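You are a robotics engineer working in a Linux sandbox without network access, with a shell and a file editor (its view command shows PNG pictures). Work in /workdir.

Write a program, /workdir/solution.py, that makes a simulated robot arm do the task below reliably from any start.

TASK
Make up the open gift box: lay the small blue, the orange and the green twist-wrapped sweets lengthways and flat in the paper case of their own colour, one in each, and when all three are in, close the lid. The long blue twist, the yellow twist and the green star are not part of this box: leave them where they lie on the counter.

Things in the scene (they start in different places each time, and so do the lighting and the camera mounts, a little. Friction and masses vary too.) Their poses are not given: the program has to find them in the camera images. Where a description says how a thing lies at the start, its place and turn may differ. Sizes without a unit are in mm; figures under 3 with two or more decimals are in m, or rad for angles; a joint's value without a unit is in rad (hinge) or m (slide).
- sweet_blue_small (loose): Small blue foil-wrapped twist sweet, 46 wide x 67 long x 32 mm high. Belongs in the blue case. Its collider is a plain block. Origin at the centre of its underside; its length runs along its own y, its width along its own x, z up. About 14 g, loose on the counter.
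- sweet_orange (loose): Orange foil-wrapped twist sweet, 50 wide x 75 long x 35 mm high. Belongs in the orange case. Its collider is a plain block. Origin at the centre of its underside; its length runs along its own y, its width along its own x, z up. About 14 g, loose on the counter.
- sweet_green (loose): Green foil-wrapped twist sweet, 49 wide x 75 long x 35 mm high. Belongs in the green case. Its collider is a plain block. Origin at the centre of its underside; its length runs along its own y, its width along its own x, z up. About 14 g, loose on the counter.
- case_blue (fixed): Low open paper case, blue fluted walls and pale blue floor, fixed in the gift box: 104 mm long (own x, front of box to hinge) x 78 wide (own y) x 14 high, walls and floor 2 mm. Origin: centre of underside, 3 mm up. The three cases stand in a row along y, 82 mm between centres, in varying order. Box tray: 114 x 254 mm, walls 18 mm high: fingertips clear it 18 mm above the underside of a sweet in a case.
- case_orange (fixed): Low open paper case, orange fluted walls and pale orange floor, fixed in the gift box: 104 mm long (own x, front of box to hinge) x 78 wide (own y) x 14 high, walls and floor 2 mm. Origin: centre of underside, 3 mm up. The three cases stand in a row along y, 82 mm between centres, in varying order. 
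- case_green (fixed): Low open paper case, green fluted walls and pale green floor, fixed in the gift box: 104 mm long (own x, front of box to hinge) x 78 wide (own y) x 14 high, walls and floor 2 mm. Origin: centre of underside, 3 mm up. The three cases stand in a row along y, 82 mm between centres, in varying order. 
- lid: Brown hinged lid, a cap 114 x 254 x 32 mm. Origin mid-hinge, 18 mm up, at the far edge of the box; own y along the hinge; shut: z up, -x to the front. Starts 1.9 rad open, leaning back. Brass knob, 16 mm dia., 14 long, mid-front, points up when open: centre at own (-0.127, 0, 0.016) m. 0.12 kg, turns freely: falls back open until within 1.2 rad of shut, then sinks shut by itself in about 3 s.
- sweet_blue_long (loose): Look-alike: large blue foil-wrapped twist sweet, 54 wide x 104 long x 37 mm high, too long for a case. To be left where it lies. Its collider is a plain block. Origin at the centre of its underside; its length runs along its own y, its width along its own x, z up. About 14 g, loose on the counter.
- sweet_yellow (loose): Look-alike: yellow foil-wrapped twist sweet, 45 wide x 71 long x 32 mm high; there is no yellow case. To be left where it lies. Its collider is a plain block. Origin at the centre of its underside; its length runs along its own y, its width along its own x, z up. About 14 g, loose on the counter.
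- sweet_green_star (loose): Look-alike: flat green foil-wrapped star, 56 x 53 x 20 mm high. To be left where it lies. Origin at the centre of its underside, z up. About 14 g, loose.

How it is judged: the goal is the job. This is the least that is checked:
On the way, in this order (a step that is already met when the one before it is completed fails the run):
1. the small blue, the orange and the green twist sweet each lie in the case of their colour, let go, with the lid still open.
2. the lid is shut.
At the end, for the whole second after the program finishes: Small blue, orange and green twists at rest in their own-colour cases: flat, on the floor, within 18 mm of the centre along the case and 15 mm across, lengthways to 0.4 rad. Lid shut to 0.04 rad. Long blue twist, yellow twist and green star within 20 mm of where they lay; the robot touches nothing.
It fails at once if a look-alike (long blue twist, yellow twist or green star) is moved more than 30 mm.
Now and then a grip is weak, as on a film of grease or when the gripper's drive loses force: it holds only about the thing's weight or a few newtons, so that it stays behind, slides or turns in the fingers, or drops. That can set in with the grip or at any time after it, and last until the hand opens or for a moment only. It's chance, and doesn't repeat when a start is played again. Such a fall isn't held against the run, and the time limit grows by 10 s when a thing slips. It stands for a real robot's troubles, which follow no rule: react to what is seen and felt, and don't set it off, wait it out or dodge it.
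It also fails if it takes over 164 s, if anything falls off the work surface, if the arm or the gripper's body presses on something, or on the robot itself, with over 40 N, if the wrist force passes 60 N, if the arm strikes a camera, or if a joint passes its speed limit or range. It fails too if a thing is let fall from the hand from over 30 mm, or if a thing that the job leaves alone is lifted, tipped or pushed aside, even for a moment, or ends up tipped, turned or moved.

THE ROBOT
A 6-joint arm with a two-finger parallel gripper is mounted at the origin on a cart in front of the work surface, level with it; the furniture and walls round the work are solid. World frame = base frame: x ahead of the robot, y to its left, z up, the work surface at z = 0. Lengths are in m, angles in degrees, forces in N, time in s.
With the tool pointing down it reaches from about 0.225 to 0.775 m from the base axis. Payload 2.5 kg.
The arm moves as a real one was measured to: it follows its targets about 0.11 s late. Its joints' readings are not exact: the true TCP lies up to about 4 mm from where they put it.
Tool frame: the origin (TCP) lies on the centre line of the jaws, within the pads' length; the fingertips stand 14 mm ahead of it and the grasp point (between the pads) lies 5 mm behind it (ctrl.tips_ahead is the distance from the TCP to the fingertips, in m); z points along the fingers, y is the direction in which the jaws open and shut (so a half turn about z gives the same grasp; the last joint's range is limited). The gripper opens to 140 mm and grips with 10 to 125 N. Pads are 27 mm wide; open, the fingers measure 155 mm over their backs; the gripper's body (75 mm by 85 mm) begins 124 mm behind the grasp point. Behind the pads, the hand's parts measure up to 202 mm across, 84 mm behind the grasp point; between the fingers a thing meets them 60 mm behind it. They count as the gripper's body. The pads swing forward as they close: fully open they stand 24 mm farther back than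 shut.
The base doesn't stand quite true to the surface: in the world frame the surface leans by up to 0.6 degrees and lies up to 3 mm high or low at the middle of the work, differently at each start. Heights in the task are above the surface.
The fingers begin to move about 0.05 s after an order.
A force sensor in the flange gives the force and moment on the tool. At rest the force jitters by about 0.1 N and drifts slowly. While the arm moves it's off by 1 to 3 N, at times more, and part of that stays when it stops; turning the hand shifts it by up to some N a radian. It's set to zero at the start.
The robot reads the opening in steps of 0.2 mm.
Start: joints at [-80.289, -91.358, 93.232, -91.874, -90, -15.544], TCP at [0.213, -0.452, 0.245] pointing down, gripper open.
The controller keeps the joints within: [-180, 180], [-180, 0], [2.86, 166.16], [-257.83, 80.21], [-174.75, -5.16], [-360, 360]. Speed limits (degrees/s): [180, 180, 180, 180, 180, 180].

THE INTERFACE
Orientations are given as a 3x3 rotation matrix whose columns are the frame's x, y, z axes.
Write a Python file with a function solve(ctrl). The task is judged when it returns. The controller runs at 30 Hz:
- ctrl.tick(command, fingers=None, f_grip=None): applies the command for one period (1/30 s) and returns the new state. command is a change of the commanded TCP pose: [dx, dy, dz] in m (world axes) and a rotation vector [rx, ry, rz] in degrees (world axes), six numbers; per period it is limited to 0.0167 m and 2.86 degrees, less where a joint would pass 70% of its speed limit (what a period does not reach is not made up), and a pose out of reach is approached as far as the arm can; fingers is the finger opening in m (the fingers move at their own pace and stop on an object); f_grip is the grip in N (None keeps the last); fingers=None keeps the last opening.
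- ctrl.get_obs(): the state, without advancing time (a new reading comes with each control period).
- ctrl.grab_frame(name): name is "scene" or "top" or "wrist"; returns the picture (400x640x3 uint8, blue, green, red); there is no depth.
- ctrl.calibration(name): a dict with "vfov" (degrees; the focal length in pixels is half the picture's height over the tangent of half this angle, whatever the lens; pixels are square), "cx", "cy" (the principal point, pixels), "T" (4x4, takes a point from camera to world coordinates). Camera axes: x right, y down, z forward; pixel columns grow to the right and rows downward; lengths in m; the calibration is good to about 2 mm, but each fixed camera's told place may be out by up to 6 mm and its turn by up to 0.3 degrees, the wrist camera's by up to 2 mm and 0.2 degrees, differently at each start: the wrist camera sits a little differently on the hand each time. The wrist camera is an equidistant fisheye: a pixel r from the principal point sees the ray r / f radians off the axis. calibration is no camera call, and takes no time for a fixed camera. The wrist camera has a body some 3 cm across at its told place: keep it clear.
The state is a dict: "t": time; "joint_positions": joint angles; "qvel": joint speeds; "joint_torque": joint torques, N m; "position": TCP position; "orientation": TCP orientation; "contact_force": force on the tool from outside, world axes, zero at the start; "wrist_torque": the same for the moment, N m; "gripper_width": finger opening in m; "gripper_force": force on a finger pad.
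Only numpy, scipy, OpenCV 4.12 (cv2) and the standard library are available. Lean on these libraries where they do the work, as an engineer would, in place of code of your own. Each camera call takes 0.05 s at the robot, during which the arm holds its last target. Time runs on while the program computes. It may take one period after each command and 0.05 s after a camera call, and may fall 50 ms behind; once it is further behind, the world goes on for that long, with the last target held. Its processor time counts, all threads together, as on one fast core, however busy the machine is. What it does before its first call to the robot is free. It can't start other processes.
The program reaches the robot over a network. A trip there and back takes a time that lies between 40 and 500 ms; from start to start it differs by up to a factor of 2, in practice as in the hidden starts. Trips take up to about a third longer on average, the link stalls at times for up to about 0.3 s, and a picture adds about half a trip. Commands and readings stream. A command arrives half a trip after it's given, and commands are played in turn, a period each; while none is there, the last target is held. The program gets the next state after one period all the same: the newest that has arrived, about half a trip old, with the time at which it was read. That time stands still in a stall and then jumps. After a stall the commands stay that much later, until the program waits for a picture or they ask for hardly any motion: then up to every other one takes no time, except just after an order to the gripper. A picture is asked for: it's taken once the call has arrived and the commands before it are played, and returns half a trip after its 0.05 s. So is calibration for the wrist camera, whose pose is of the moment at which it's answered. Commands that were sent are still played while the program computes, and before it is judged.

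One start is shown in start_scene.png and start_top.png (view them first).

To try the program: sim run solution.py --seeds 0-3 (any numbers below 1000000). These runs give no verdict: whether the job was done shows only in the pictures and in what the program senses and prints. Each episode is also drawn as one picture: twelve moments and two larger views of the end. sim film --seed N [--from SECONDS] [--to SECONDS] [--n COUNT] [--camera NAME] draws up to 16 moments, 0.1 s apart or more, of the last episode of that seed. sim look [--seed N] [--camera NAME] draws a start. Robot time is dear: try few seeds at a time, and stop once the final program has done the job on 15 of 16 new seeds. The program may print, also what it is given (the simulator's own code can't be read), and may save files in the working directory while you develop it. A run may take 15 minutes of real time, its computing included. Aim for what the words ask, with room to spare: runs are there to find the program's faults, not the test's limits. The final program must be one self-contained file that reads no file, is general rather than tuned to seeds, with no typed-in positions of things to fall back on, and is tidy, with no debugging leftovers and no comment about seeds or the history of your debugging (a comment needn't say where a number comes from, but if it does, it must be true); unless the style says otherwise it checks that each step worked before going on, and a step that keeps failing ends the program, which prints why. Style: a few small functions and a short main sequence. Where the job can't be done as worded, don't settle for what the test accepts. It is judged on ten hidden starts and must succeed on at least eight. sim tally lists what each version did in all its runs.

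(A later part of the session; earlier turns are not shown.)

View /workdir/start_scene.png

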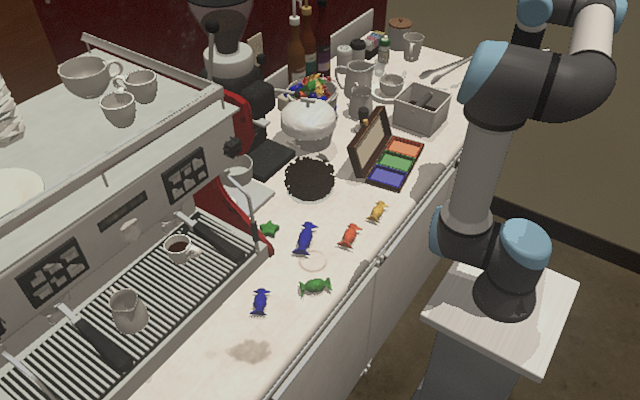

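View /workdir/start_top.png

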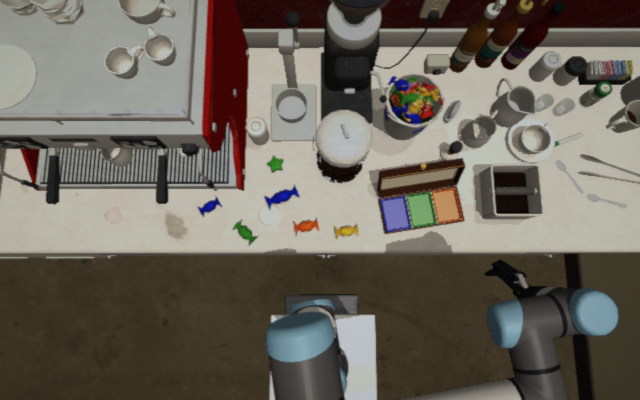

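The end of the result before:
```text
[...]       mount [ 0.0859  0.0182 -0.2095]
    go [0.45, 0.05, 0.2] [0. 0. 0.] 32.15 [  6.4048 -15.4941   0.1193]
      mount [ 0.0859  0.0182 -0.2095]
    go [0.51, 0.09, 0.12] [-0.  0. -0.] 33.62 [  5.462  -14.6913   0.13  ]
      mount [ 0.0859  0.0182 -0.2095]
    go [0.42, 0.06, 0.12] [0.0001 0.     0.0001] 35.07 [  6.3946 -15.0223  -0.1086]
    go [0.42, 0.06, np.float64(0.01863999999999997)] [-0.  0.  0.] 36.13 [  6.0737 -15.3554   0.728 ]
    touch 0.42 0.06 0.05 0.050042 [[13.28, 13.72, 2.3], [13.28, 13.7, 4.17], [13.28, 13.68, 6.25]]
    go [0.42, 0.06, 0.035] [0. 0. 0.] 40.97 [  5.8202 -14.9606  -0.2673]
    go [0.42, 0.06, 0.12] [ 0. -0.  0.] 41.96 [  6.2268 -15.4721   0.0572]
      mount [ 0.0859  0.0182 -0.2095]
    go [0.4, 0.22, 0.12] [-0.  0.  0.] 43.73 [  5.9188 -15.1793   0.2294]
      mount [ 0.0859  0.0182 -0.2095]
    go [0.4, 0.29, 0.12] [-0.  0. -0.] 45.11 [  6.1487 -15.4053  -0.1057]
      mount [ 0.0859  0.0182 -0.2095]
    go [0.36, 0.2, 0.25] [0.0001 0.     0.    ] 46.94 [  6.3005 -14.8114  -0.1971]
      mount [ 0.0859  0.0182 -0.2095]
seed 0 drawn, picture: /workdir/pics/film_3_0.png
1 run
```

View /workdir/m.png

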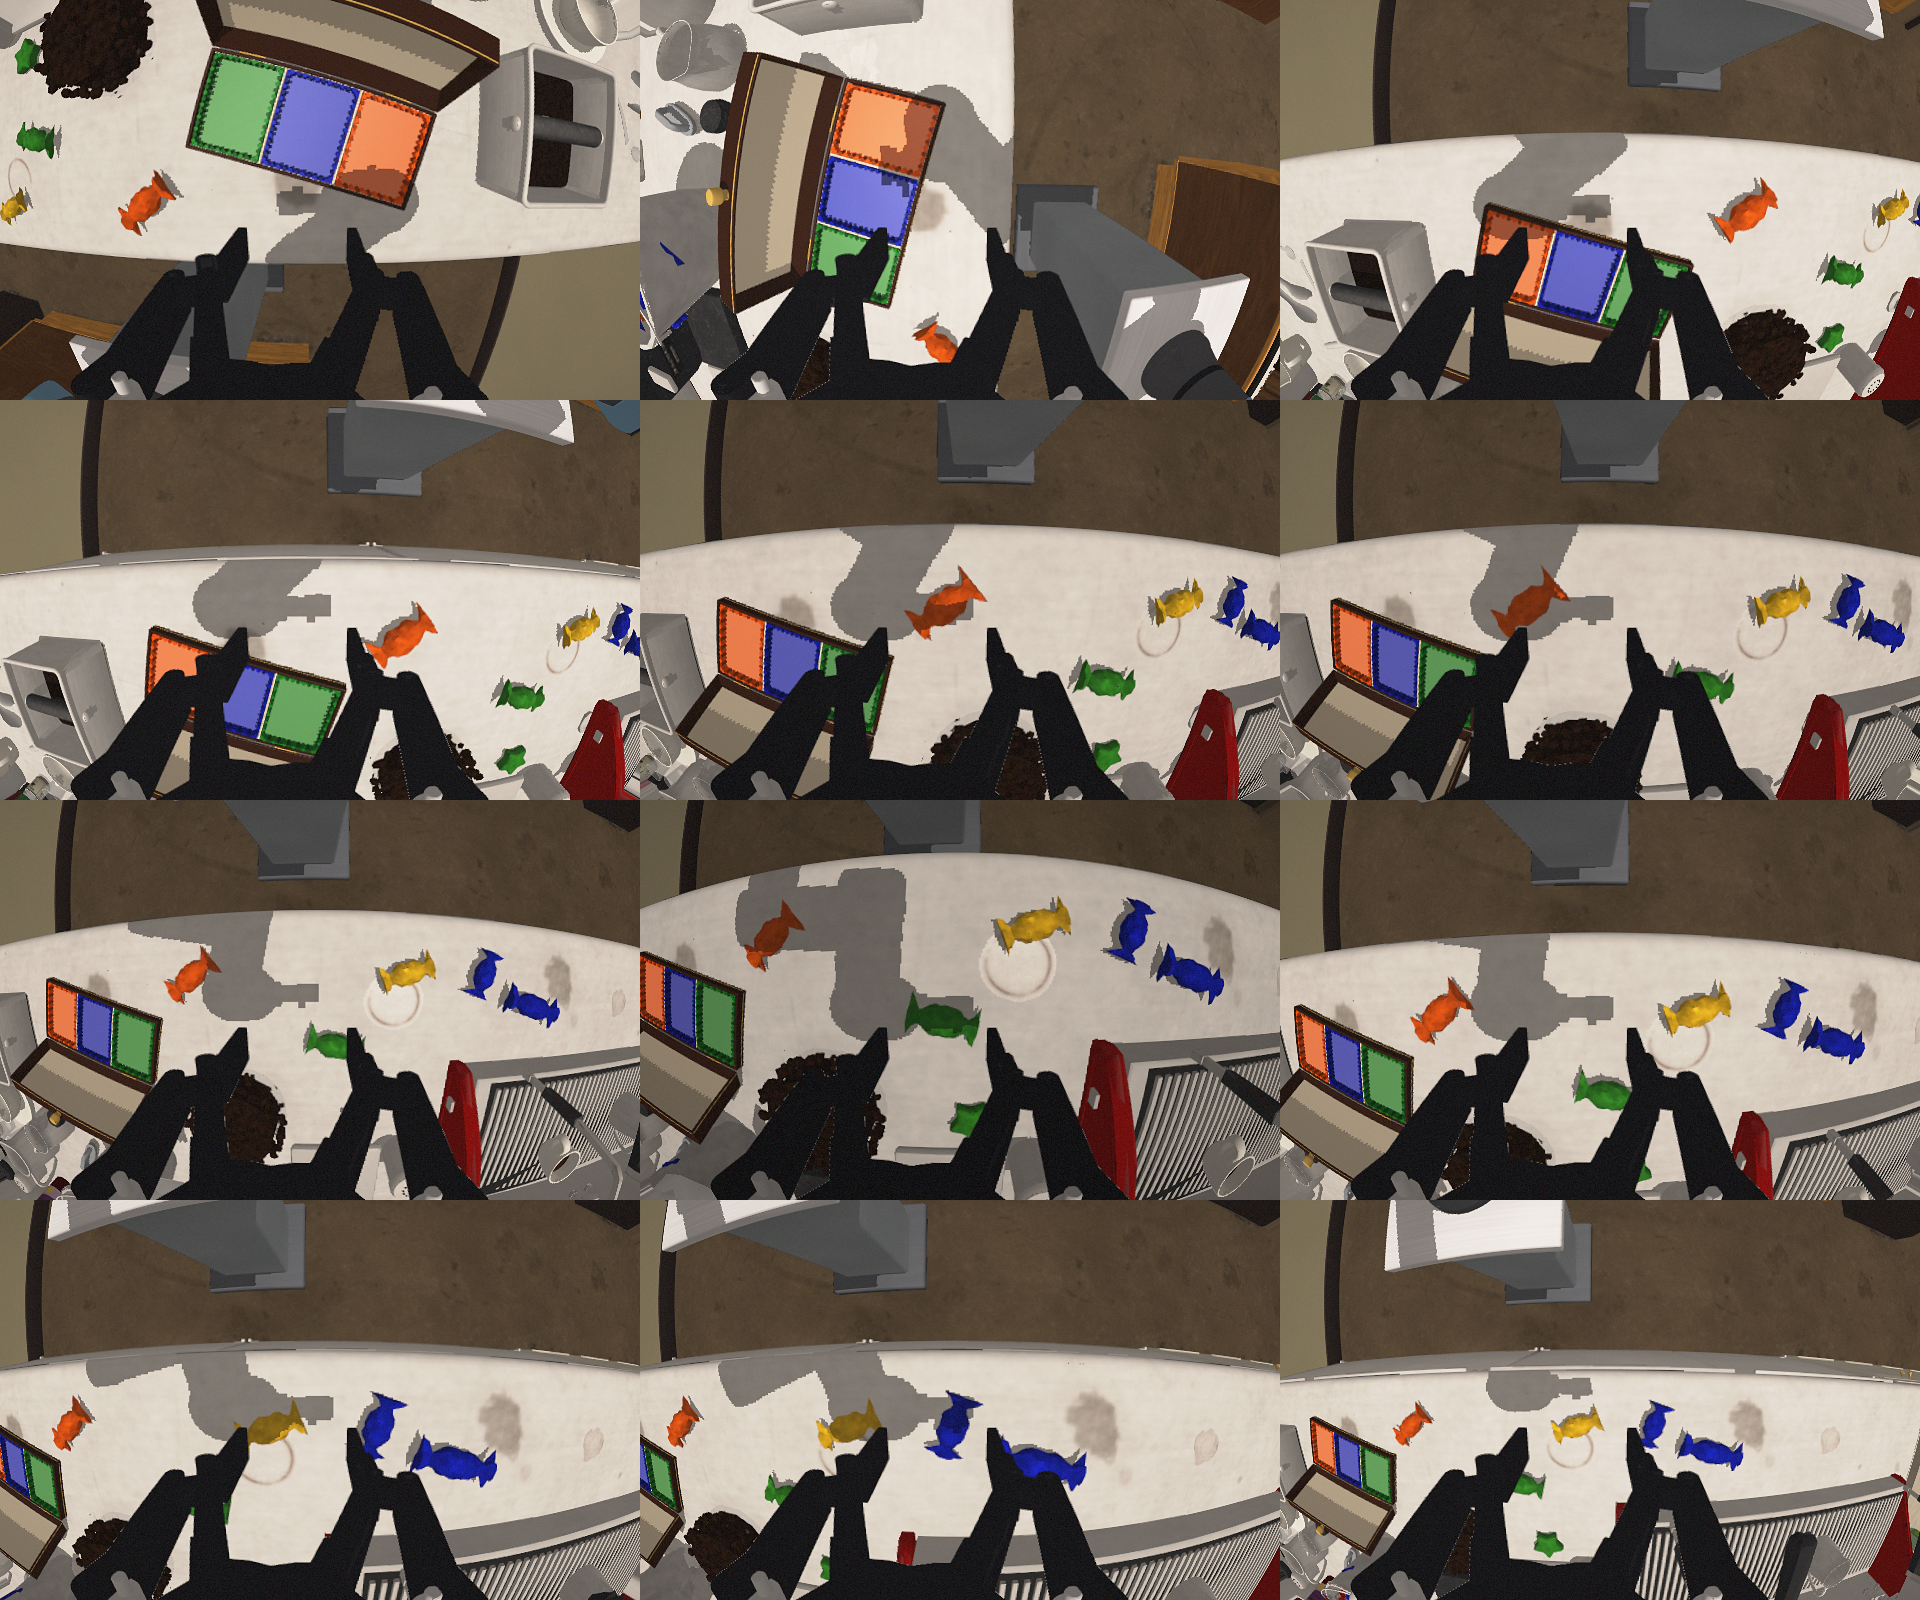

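```bash
cd /workdir; cat > v2.py <<'E'
import pickle,cv2,numpy as np
np.set_printoptions(precision=1,suppress=True,linewidth=200)
D=pickle.load(open('d/p1.pkl','rb'))
def proj(c,P):
    f=200/np.tan(np.radians(c['vfov'])/2); q=(P-c['T'][:3,3])@c['T'][:3,:3]
    r=np.hypot(q[...,0],q[...,1])+1e-9;k=f*np.arctan2(r,q[...,2])/r
    return np.stack([c['cx']+k*q[...,0],c['cy']+k*q[...,1]],-1).astype(np.float32)
out=[]
for im,c,o in [D[2],pickle.load(open('d/p0.pkl','rb'))['wrist']+(dict(position=np.array([0.2133,-0.4522,0.2452]),orientation=np.array([[0.4267,-0.9044,0],[-0.9044,-0.4267,0],[0,0,-1]])),)]:
    z,y=np.meshgrid(.03-np.arange(720)/4000,-.12+np.arange(960)/4000,indexing='ij')
    u=proj(c,np.stack([z*0+.0135,y,z],-1)@o['orientation'].T+o['position']); r=cv2.remap(im,u[...,0],u[...,1],1); r=cv2.convertScaleAbs(r,alpha=2.5)
    for i in range(40,720,80): cv2.line(r,(0,i),(960,i),(255,255,0),1);cv2.putText(r,str(30-i//4),(0,i),0,.5,(0,0,255))
    for i in range(0,960,80): cv2.line(r,(i,0),(i,720),(255,255,0),1);cv2.putText(r,str(i//4-120),(i,15),0,.5,(0,0,255))
    out.append(r)
cv2.imwrite('m.png',np.hstack(out))
def blob(i,xy,h,z=.017):
    im,c,o=D[i]; x,y=np.meshgrid(xy[0]+np.arange(-70,70)/1000,xy[1]+np.arange(-70,70)/1000,indexing='ij')
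    u=proj(c,np.stack([x,y,x*0+z],-1)); r=cv2.remap(im,u[...,0],u[...,1],1); H=cv2.cvtColor(r,cv2.COLOR_BGR2HSV)
    m=((H[...,0]>=h[0])&(H[...,0]<=h[1])&(H[...,1]>120)&(H[...,2]>30)).astype(np.uint8)
    n,l,st,ce=cv2.connectedComponentsWithStats(m);k=1+np.argmax(st[1:,4]);m=l==k
    P=np.stack([x[m],y[m]],1);w,v=np.linalg.eigh(np.cov(P.T));a=v[:,1];Q=(P-P.mean(0))@v
    print(i,P.mean(0)*1e3,np.degrees(np.arctan(a[1]/a[0])).round(1),m.sum(),Q.min(0)*1e3,Q.max(0)*1e3,np.sqrt(w)*1e3,np.percentile(H[m],[2,50,98],axis=0).T.tolist())
    d=np.r_[P.mean(0),z]-c['T'][:3,3];return c['T'][:3,3],d/np.linalg.norm(d),r
def tri(*rs):
    A=0;B=0
    for o,d,_ in rs: M=np.eye(3)-np.outer(d,d);A=A+M;B=B+M@o
    return np.linalg.solve(A,B)*1e3
rows=[]
for xy,h,I in [((.425,-.105),(2,16),[1,3,5,6,7,8,9]),((.52,.085),(40,85),[1,3,4,5,8,9,10][:5]),((.42,.3),(100,135),[7,8,9,10,11,12]),((.42,.18),(18,32),[5,6,7,8,9,12])]:
    R=[blob(i,xy,h) for i in I]
    for a in range(len(I)): print([ (I[a],I[b],round(tri(R[a],R[b])[2],1).item()) for b in range(a)])
    rows.append(np.hstack([r[2] for r in R]+[R[0][2]*0]*(7-len(R))))
cv2.imwrite('m2.png',cv2.resize(np.vstack(rows),None,fx=2,fy=2))
E
python3 v2.py
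```

View /workdir/m.png

View /workdir/m2.png

```text
1 [ 423.5 -106.9] -53.3 2635 [-21.2 -43.4] [25.  45.4] [ 9.4 25.1] [[8.0, 9.0, 10.0], [140.68, 226.0, 237.0], [106.0, 188.0, 227.0]]
3 [ 424.9 -105.2] -53.6 2512 [-20.8 -40.2] [26.3 40.6] [10.  22.5] [[8.0, 9.0, 10.0], [137.0, 225.0, 235.0], [123.0, 205.0, 243.0]]
5 [ 425.9 -106.9] -53.3 2240 [-20.1 -39.7] [24.1 39.5] [ 9.  22.6] [[7.0, 9.0, 10.0], [135.0, 221.0, 236.0], [108.0, 129.0, 216.0]]
6 [ 425.5 -107. ] -54.0 2307 [-21.2 -41.9] [23.6 40.7] [ 8.9 23.4] [[8.0, 9.0, 10.0], [135.12, 217.0, 231.0], [105.0, 116.0, 145.8800000000001]]
7 [ 425.3 -106.7] -53.6 2413 [-21.5 -42.8] [21.3 41.5] [ 9.1 24.1] [[8.0, 9.0, 10.0], [136.24, 227.0, 237.0], [108.0, 190.0, 227.0]]
8 [ 424.7 -106.6] -53.9 2631 [-23.4 -44.1] [22.7 42.7] [ 9.7 24.3] [[7.0, 9.0, 10.0], [138.6, 217.0, 236.0], [89.0, 100.0, 181.4000000000001]]
9 [ 425.3 -107.2] -53.4 2577 [-21.7 -44.8] [22.5 43.4] [ 9.3 25.2] [[8.0, 9.0, 10.0], [137.0, 227.0, 237.0], [113.0, 192.0, 225.0]]
[]
[(3, 1, 19.1)]
[(5, 1, 18.7), (5, 3, 19.9)]
[(6, 1, 18.0), (6, 3, 19.2), (6, 5, 17.3)]
[(7, 1, 17.4), (7, 3, 18.4), (7, 5, 17.0), (7, 6, 16.6)]
[(8, 1, 17.0), (8, 3, 18.1), (8, 5, 17.4), (8, 6, 17.4), (8, 7, 18.0)]
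[(9, 1, 17.7), (9, 3, 18.7), (9, 5, 17.5), (9, 6, 17.6), (9, 7, 18.7), (9, 8, 18.4)]
1 [522.   94.3] 77.2 2884 [-23.4 -48.8] [20.2 53.3] [ 9.1 27.9] [[53.0, 55.0, 57.0], [136.0, 176.0, 196.0], [58.0, 100.0, 127.0]]
3 [523.4  93.7] 74.1 2871 [-22.3 -49.2] [21.1 52.3] [ 9.1 27.5] [[53.0, 55.0, 57.0], [133.4, 175.0, 193.0], [62.0, 107.0, 141.0]]
4 [523.7  93.3] 73.5 2809 [-20.1 -46.5] [23.9 49.5] [ 9.3 26.2] [[53.0, 55.0, 57.0], [131.0, 175.0, 191.0], [64.0, 108.0, 143.0]]
5 [523.1  92.9] 73.7 2535 [-19.  -44.4] [22.7 45.4] [ 9.1 24.5] [[53.0, 55.0, 57.0], [135.0, 177.0, 191.0], [61.0, 102.0, 136.0]]
8 [521.4  90.6] 75.0 2116 [-20.5 -38.4] [20.7 38.6] [ 8.7 21.5] [[53.0, 55.0, 58.0], [132.0, 167.0, 191.69999999999982], [54.0, 61.0, 103.0]]
[]
[(3, 1, 19.9)]
[(4, 1, 19.8), (4, 3, 18.8)]
[(5, 1, 19.1), (5, 3, 18.1), (5, 4, 18.3)]
[(8, 1, 19.4), (8, 3, 19.5), (8, 4, 20.0), (8, 5, 20.8)]
7 [419.3 303.3] -22.1 1868 [-18.  -34.2] [21.  34.4] [ 8.8 18.8] [[117.0, 118.0, 120.0], [140.0, 211.0, 230.0], [78.0, 130.0, 169.0]]
8 [417.4 303.6] -22.5 1961 [-18.2 -36.3] [21.2 35.5] [ 8.8 19.7] [[117.0, 118.0, 120.0], [143.2, 212.0, 231.0], [64.0, 110.0, 150.0]]
9 [419.9 303.5] -21.6 2027 [-19.5 -33.9] [21.7 34.5] [ 9.5 18.6] [[117.0, 118.0, 120.0], [142.0, 211.0, 229.0], [77.0, 129.0, 165.48000000000002]]
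10 [417.2 303.6] -16.4 1671 [-19.8 -38.3] [17.5 33.2] [ 8.  18.4] [[117.0, 118.0, 120.0], [141.0, 211.0, 225.0], [85.0, 139.0, 169.0]]
11 [419.3 301.6] -19.8 1787 [-19.7 -35.8] [19.6 35.7] [ 8.  20.4] [[117.0, 118.0, 120.0], [139.72, 207.0, 226.0], [81.0, 106.0, 164.0]]
12 [419.  302.6] -18.0 1687 [-18.3 -36.2] [18.1 34.4] [ 7.7 19.2] [[117.0, 118.0, 120.0], [132.72, 211.0, 224.0], [90.0, 143.0, 172.0]]
[]
[(8, 7, 28.7)]
[(9, 7, 20.4), (9, 8, 24.9)]
[(10, 7, 13.9), (10, 8, 16.7), (10, 9, 15.6)]
[(11, 7, 19.4), (11, 8, 20.6), (11, 9, 19.3), (11, 10, 26.0)]
[(12, 7, 17.9), (12, 8, 20.2), (12, 9, 18.2), (12, 10, 61.8), (12, 11, 21.9)]
5 [421.1 187.7] -72.1 2478 [-18.6 -41.4] [24.3 43. ] [ 9.2 23.4] [[20.0, 21.0, 22.0], [133.0, 213.0, 223.0], [100.0, 172.0, 222.0]]
6 [420.8 187.2] -72.0 2312 [-18.5 -39.8] [22.9 41.8] [ 8.9 22.8] [[20.0, 21.0, 22.0], [138.0, 214.0, 223.0], [100.0, 174.0, 222.0]]
7 [420.3 186.6] -71.8 1961 [-17.1 -37.9] [21.2 37.2] [ 8.2 21.3] [[20.0, 21.0, 22.0], [136.2, 214.0, 222.0], [118.2, 190.0, 229.0]]
8 [419.6 187.2] -71.0 1962 [-18.  -37.8] [21.5 37.4] [ 8.2 21.5] [[20.0, 21.0, 22.0], [138.0, 215.0, 225.0], [106.0, 162.0, 202.0]]
9 [420.3 186.9] -71.4 2051 [-17.7 -37.7] [22.3 37.5] [ 8.6 21.2] [[19.0, 21.0, 23.0], [134.0, 214.0, 222.0], [115.0, 190.0, 233.0]]
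12 [420.5 184.7] -70.7 1941 [-16.9 -37.6] [20.1 36.6] [ 8.3 21.1] [[20.0, 21.0, 23.0], [130.0, 214.0, 223.0], [138.0, 208.0, 238.0]]
[]
[(6, 5, 19.2)]
[(7, 5, 19.0), (7, 6, 18.7)]
[(8, 5, 18.7), (8, 6, 18.4), (8, 7, 20.2)]
[(9, 5, 18.3), (9, 6, 17.8), (9, 7, 17.5), (9, 8, 19.0)]
[(12, 5, 19.9), (12, 6, 20.1), (12, 7, 21.2), (12, 8, 21.8), (12, 9, 22.0)]
```

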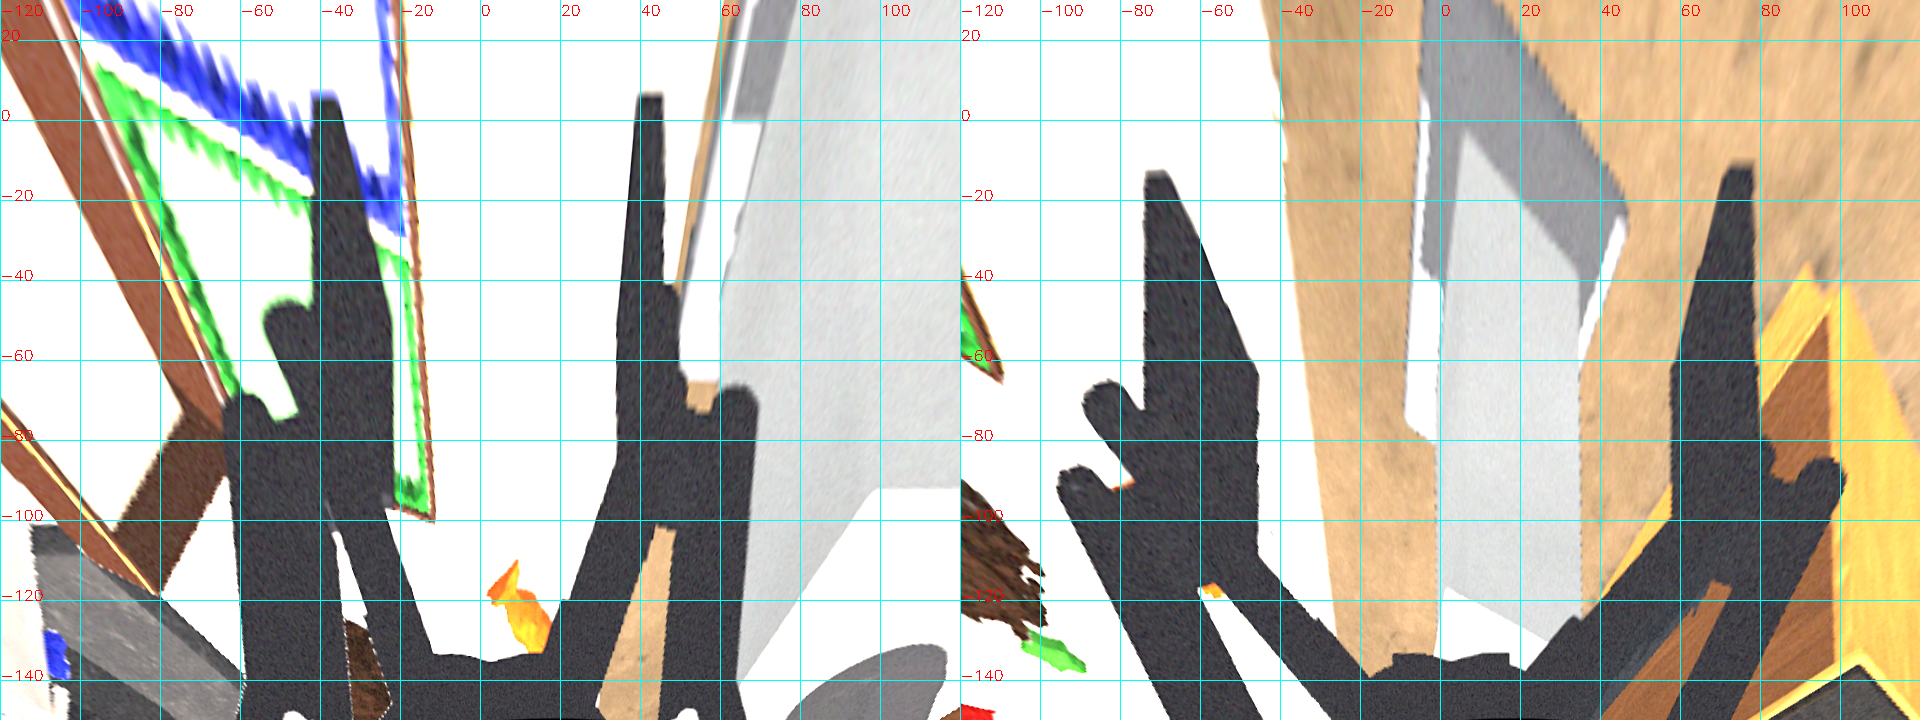

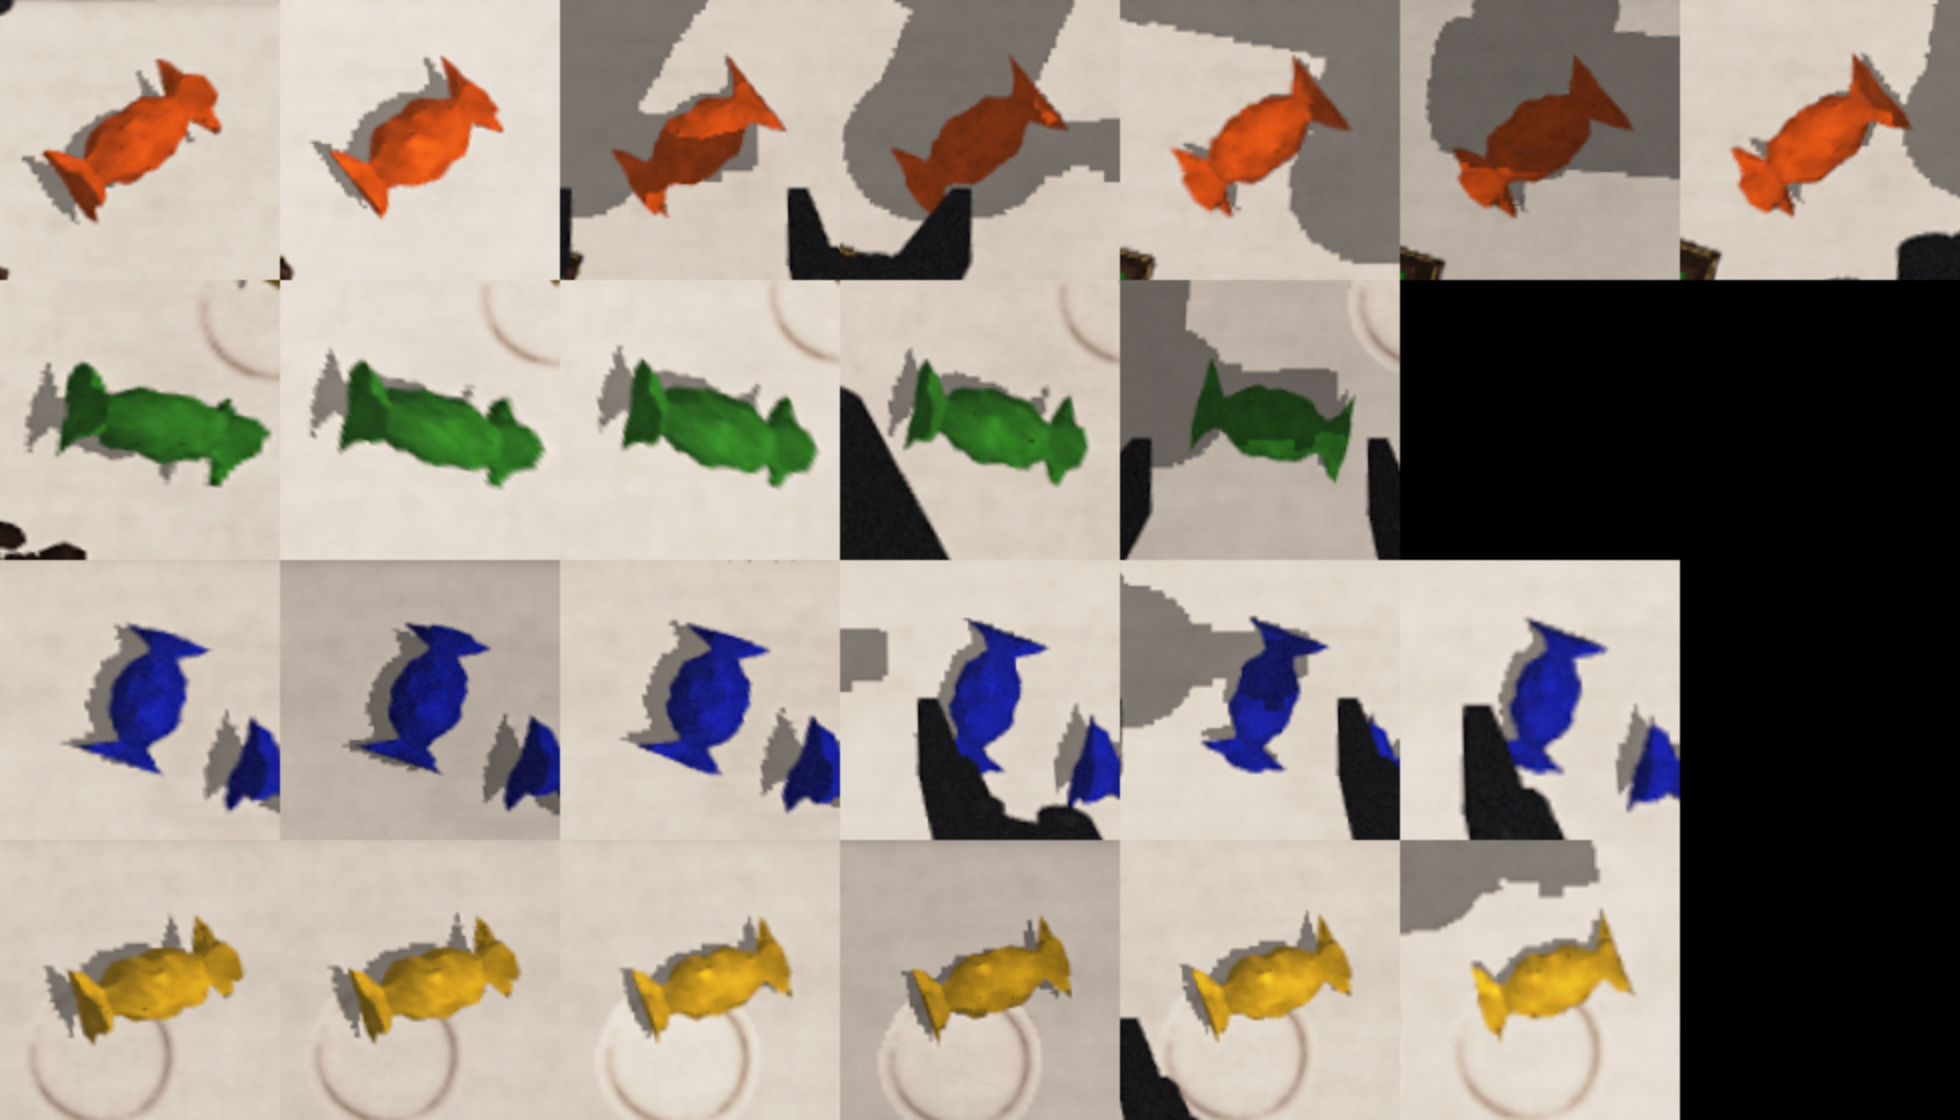

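```bash
cd /workdir; cat > probe.py <<'E'
import numpy as np, cv2, pickle, glob
from scipy.spatial.transform import Rotation as Rot
def RR(p): return Rot.from_euler('ZYX',[p[3],p[4],np.pi+p[5]])
def solve(ctrl):
    o=ctrl.get_obs(); S=dict(p=np.r_[o['position'],np.arctan2(o['orientation'][1,0],o['orientation'][0,0]),0,0]);D=[]
    def go(g):
        a=S['p'];d=np.array(g)-a;n=int(30*np.hypot(np.linalg.norm(d[:3])/.3,np.linalg.norm(d[3:])/1.35))+1
        v=np.convolve(np.ones(n),np.hanning(12))
        for s in np.r_[np.cumsum(v)/v.sum(),np.ones(8)]:
            p=a+s*d;ctrl.tick([*(p-S['p'])[:3],*(RR(p)*RR(S['p']).inv()).as_rotvec(degrees=True)],.075);S['p']=p
    for y in [-.36,-.2,-.04,.12,.28,.44]:
        go([.335,y,.24,0,-.21,0]);im=ctrl.grab_frame('wrist');o=ctrl.get_obs();c=ctrl.calibration('wrist');D.append((im,c,o))
        print(round(o['t'],2),((o['position']-S['p'][:3])*1e3).round(2),o['joint_positions'].round())
    pickle.dump(D,open('d/s%d.pkl'%len(glob.glob('d/s*.pkl')),'wb'))
E
for s in 6 19 20 25 29; do sim run probe.py --seeds $s; done;  python3 -c "
import pickle,cv2,numpy as np
ims=[np.hstack([pickle.load(open(f'd/s{k}.pkl','rb'))[i][0] for i in (0,2,4)]) for k in range(5)]
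cv2.imwrite('m.png',np.vstack(ims))"
```

View /workdir/m.png

```text
seed 6: ran (11.11 s)
  peaks (forces smoothed over 0.04 s; joint_speed as a share of its limit): {'wrist_N': 1.75, 'joint_speed': 0.36}
  printed:
    1.85 [-0.02 -0.01 -0.  ] [-71. -99. 103. -98. -79. -71.]
    3.42 [0.   0.   0.01] [ -61. -116.  115.  -95.  -80.  -60.]
    4.96 [0.   0.01 0.  ] [ -38. -127.  121.  -93.  -83.  -38.]
    6.53 [-0.01  0.01 -0.01] [  -3. -123.  120.  -99.  -89.   -3.]
    8.08 [-0.    0.   -0.01] [  26. -107.  111. -104.  -95.   26.]
    9.63 [ 0.   -0.   -0.01] [  44.  -89.   95. -105.  -98.   43.]
seed 6 drawn, picture: /workdir/pics/film_4_6.png
1 run
seed 19: ran (11.56 s)
  peaks (forces smoothed over 0.04 s; joint_speed as a share of its limit): {'wrist_N': 2.77, 'joint_speed': 0.36}
  printed:
    1.82 [-0.01 -0.   -0.01] [-71. -99. 103. -98. -79. -71.]
    3.48 [ 0.01 -0.    0.02] [ -61. -116.  115.  -95.  -80.  -60.]
    5.16 [ 0.    0.01 -0.  ] [ -38. -127.  121.  -93.  -83.  -38.]
    6.81 [-0.  0. -0.] [  -3. -123.  120.  -99.  -89.   -3.]
    8.39 [-0.    0.   -0.01] [  26. -107.  111. -104.  -95.   26.]
    10.06 [-0.01  0.   -0.  ] [  44.  -89.   95. -105.  -98.   43.]
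seed 19 drawn, picture: /workdir/pics/film_5_19.png
1 run
seed 20: ran (11.28 s)
  peaks (forces smoothed over 0.04 s; joint_speed as a share of its limit): {'wrist_N': 1.83, 'joint_speed': 0.36}
  printed:
    1.82 [-0.   -0.01  0.  ] [-71. -99. 103. -98. -79. -71.]
    3.4 [ 0.02 -0.01  0.03] [ -61. -116.  115.  -95.  -80.  -60.]
    4.95 [0.   0.01 0.  ] [ -38. -127.  121.  -93.  -83.  -38.]
    6.67 [-0.  0. -0.] [  -3. -123.  120.  -99.  -89.   -3.]
    8.2 [-0.    0.01 -0.01] [  26. -107.  111. -104.  -95.   26.]
    9.79 [-0.    0.   -0.01] [  44.  -89.   95. -105.  -98.   43.]
seed 20 drawn, picture: /workdir/pics/film_6_20.png
1 run
seed 25: ran (11.56 s)
  peaks (forces smoothed over 0.04 s; joint_speed as a share of its limit): {'wrist_N': 2.54, 'joint_speed': 0.36}
  printed:
    1.85 [0. 0. 0.] [-71. -99. 103. -98. -79. -71.]
    3.45 [0.01 0.   0.01] [ -61. -116.  115.  -95.  -80.  -60.]
    5.08 [0.   0.01 0.  ] [ -38. -127.  121.  -93.  -83.  -38.]
    6.66 [-0.    0.01  0.  ] [  -3. -123.  120.  -99.  -89.   -3.]
    8.28 [-0.02 -0.   -0.03] [  26. -107.  111. -104.  -95.   26.]
    10.06 [-0.    0.   -0.01] [  44.  -89.   95. -105.  -98.   43.]
seed 25 drawn, picture: /workdir/pics/film_7_25.png
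1 run
seed 29: ran (11.5 s)
  peaks (forces smoothed over 0.04 s; joint_speed as a share of its limit): {'wrist_N': 2.66, 'joint_speed': 0.36}
  printed:
    1.83 [-0.  0.  0.] [-71. -99. 103. -98. -79. -71.]
    3.49 [0. 0. 0.] [ -61. -116.  115.  -95.  -80.  -60.]
    5.14 [ 0.    0.01 -0.  ] [ -38. -127.  121.  -93.  -83.  -38.]
    6.74 [-0.    0.01 -0.  ] [  -3. -123.  120.  -99.  -89.   -3.]
    8.31 [-0.    0.   -0.01] [  26. -107.  111. -104.  -95.   26.]
    9.98 [-0.02 -0.01 -0.04] [  44.  -89.   95. -105.  -98.   43.]
seed 29 drawn, picture: /workdir/pics/film_8_29.png
1 run
```

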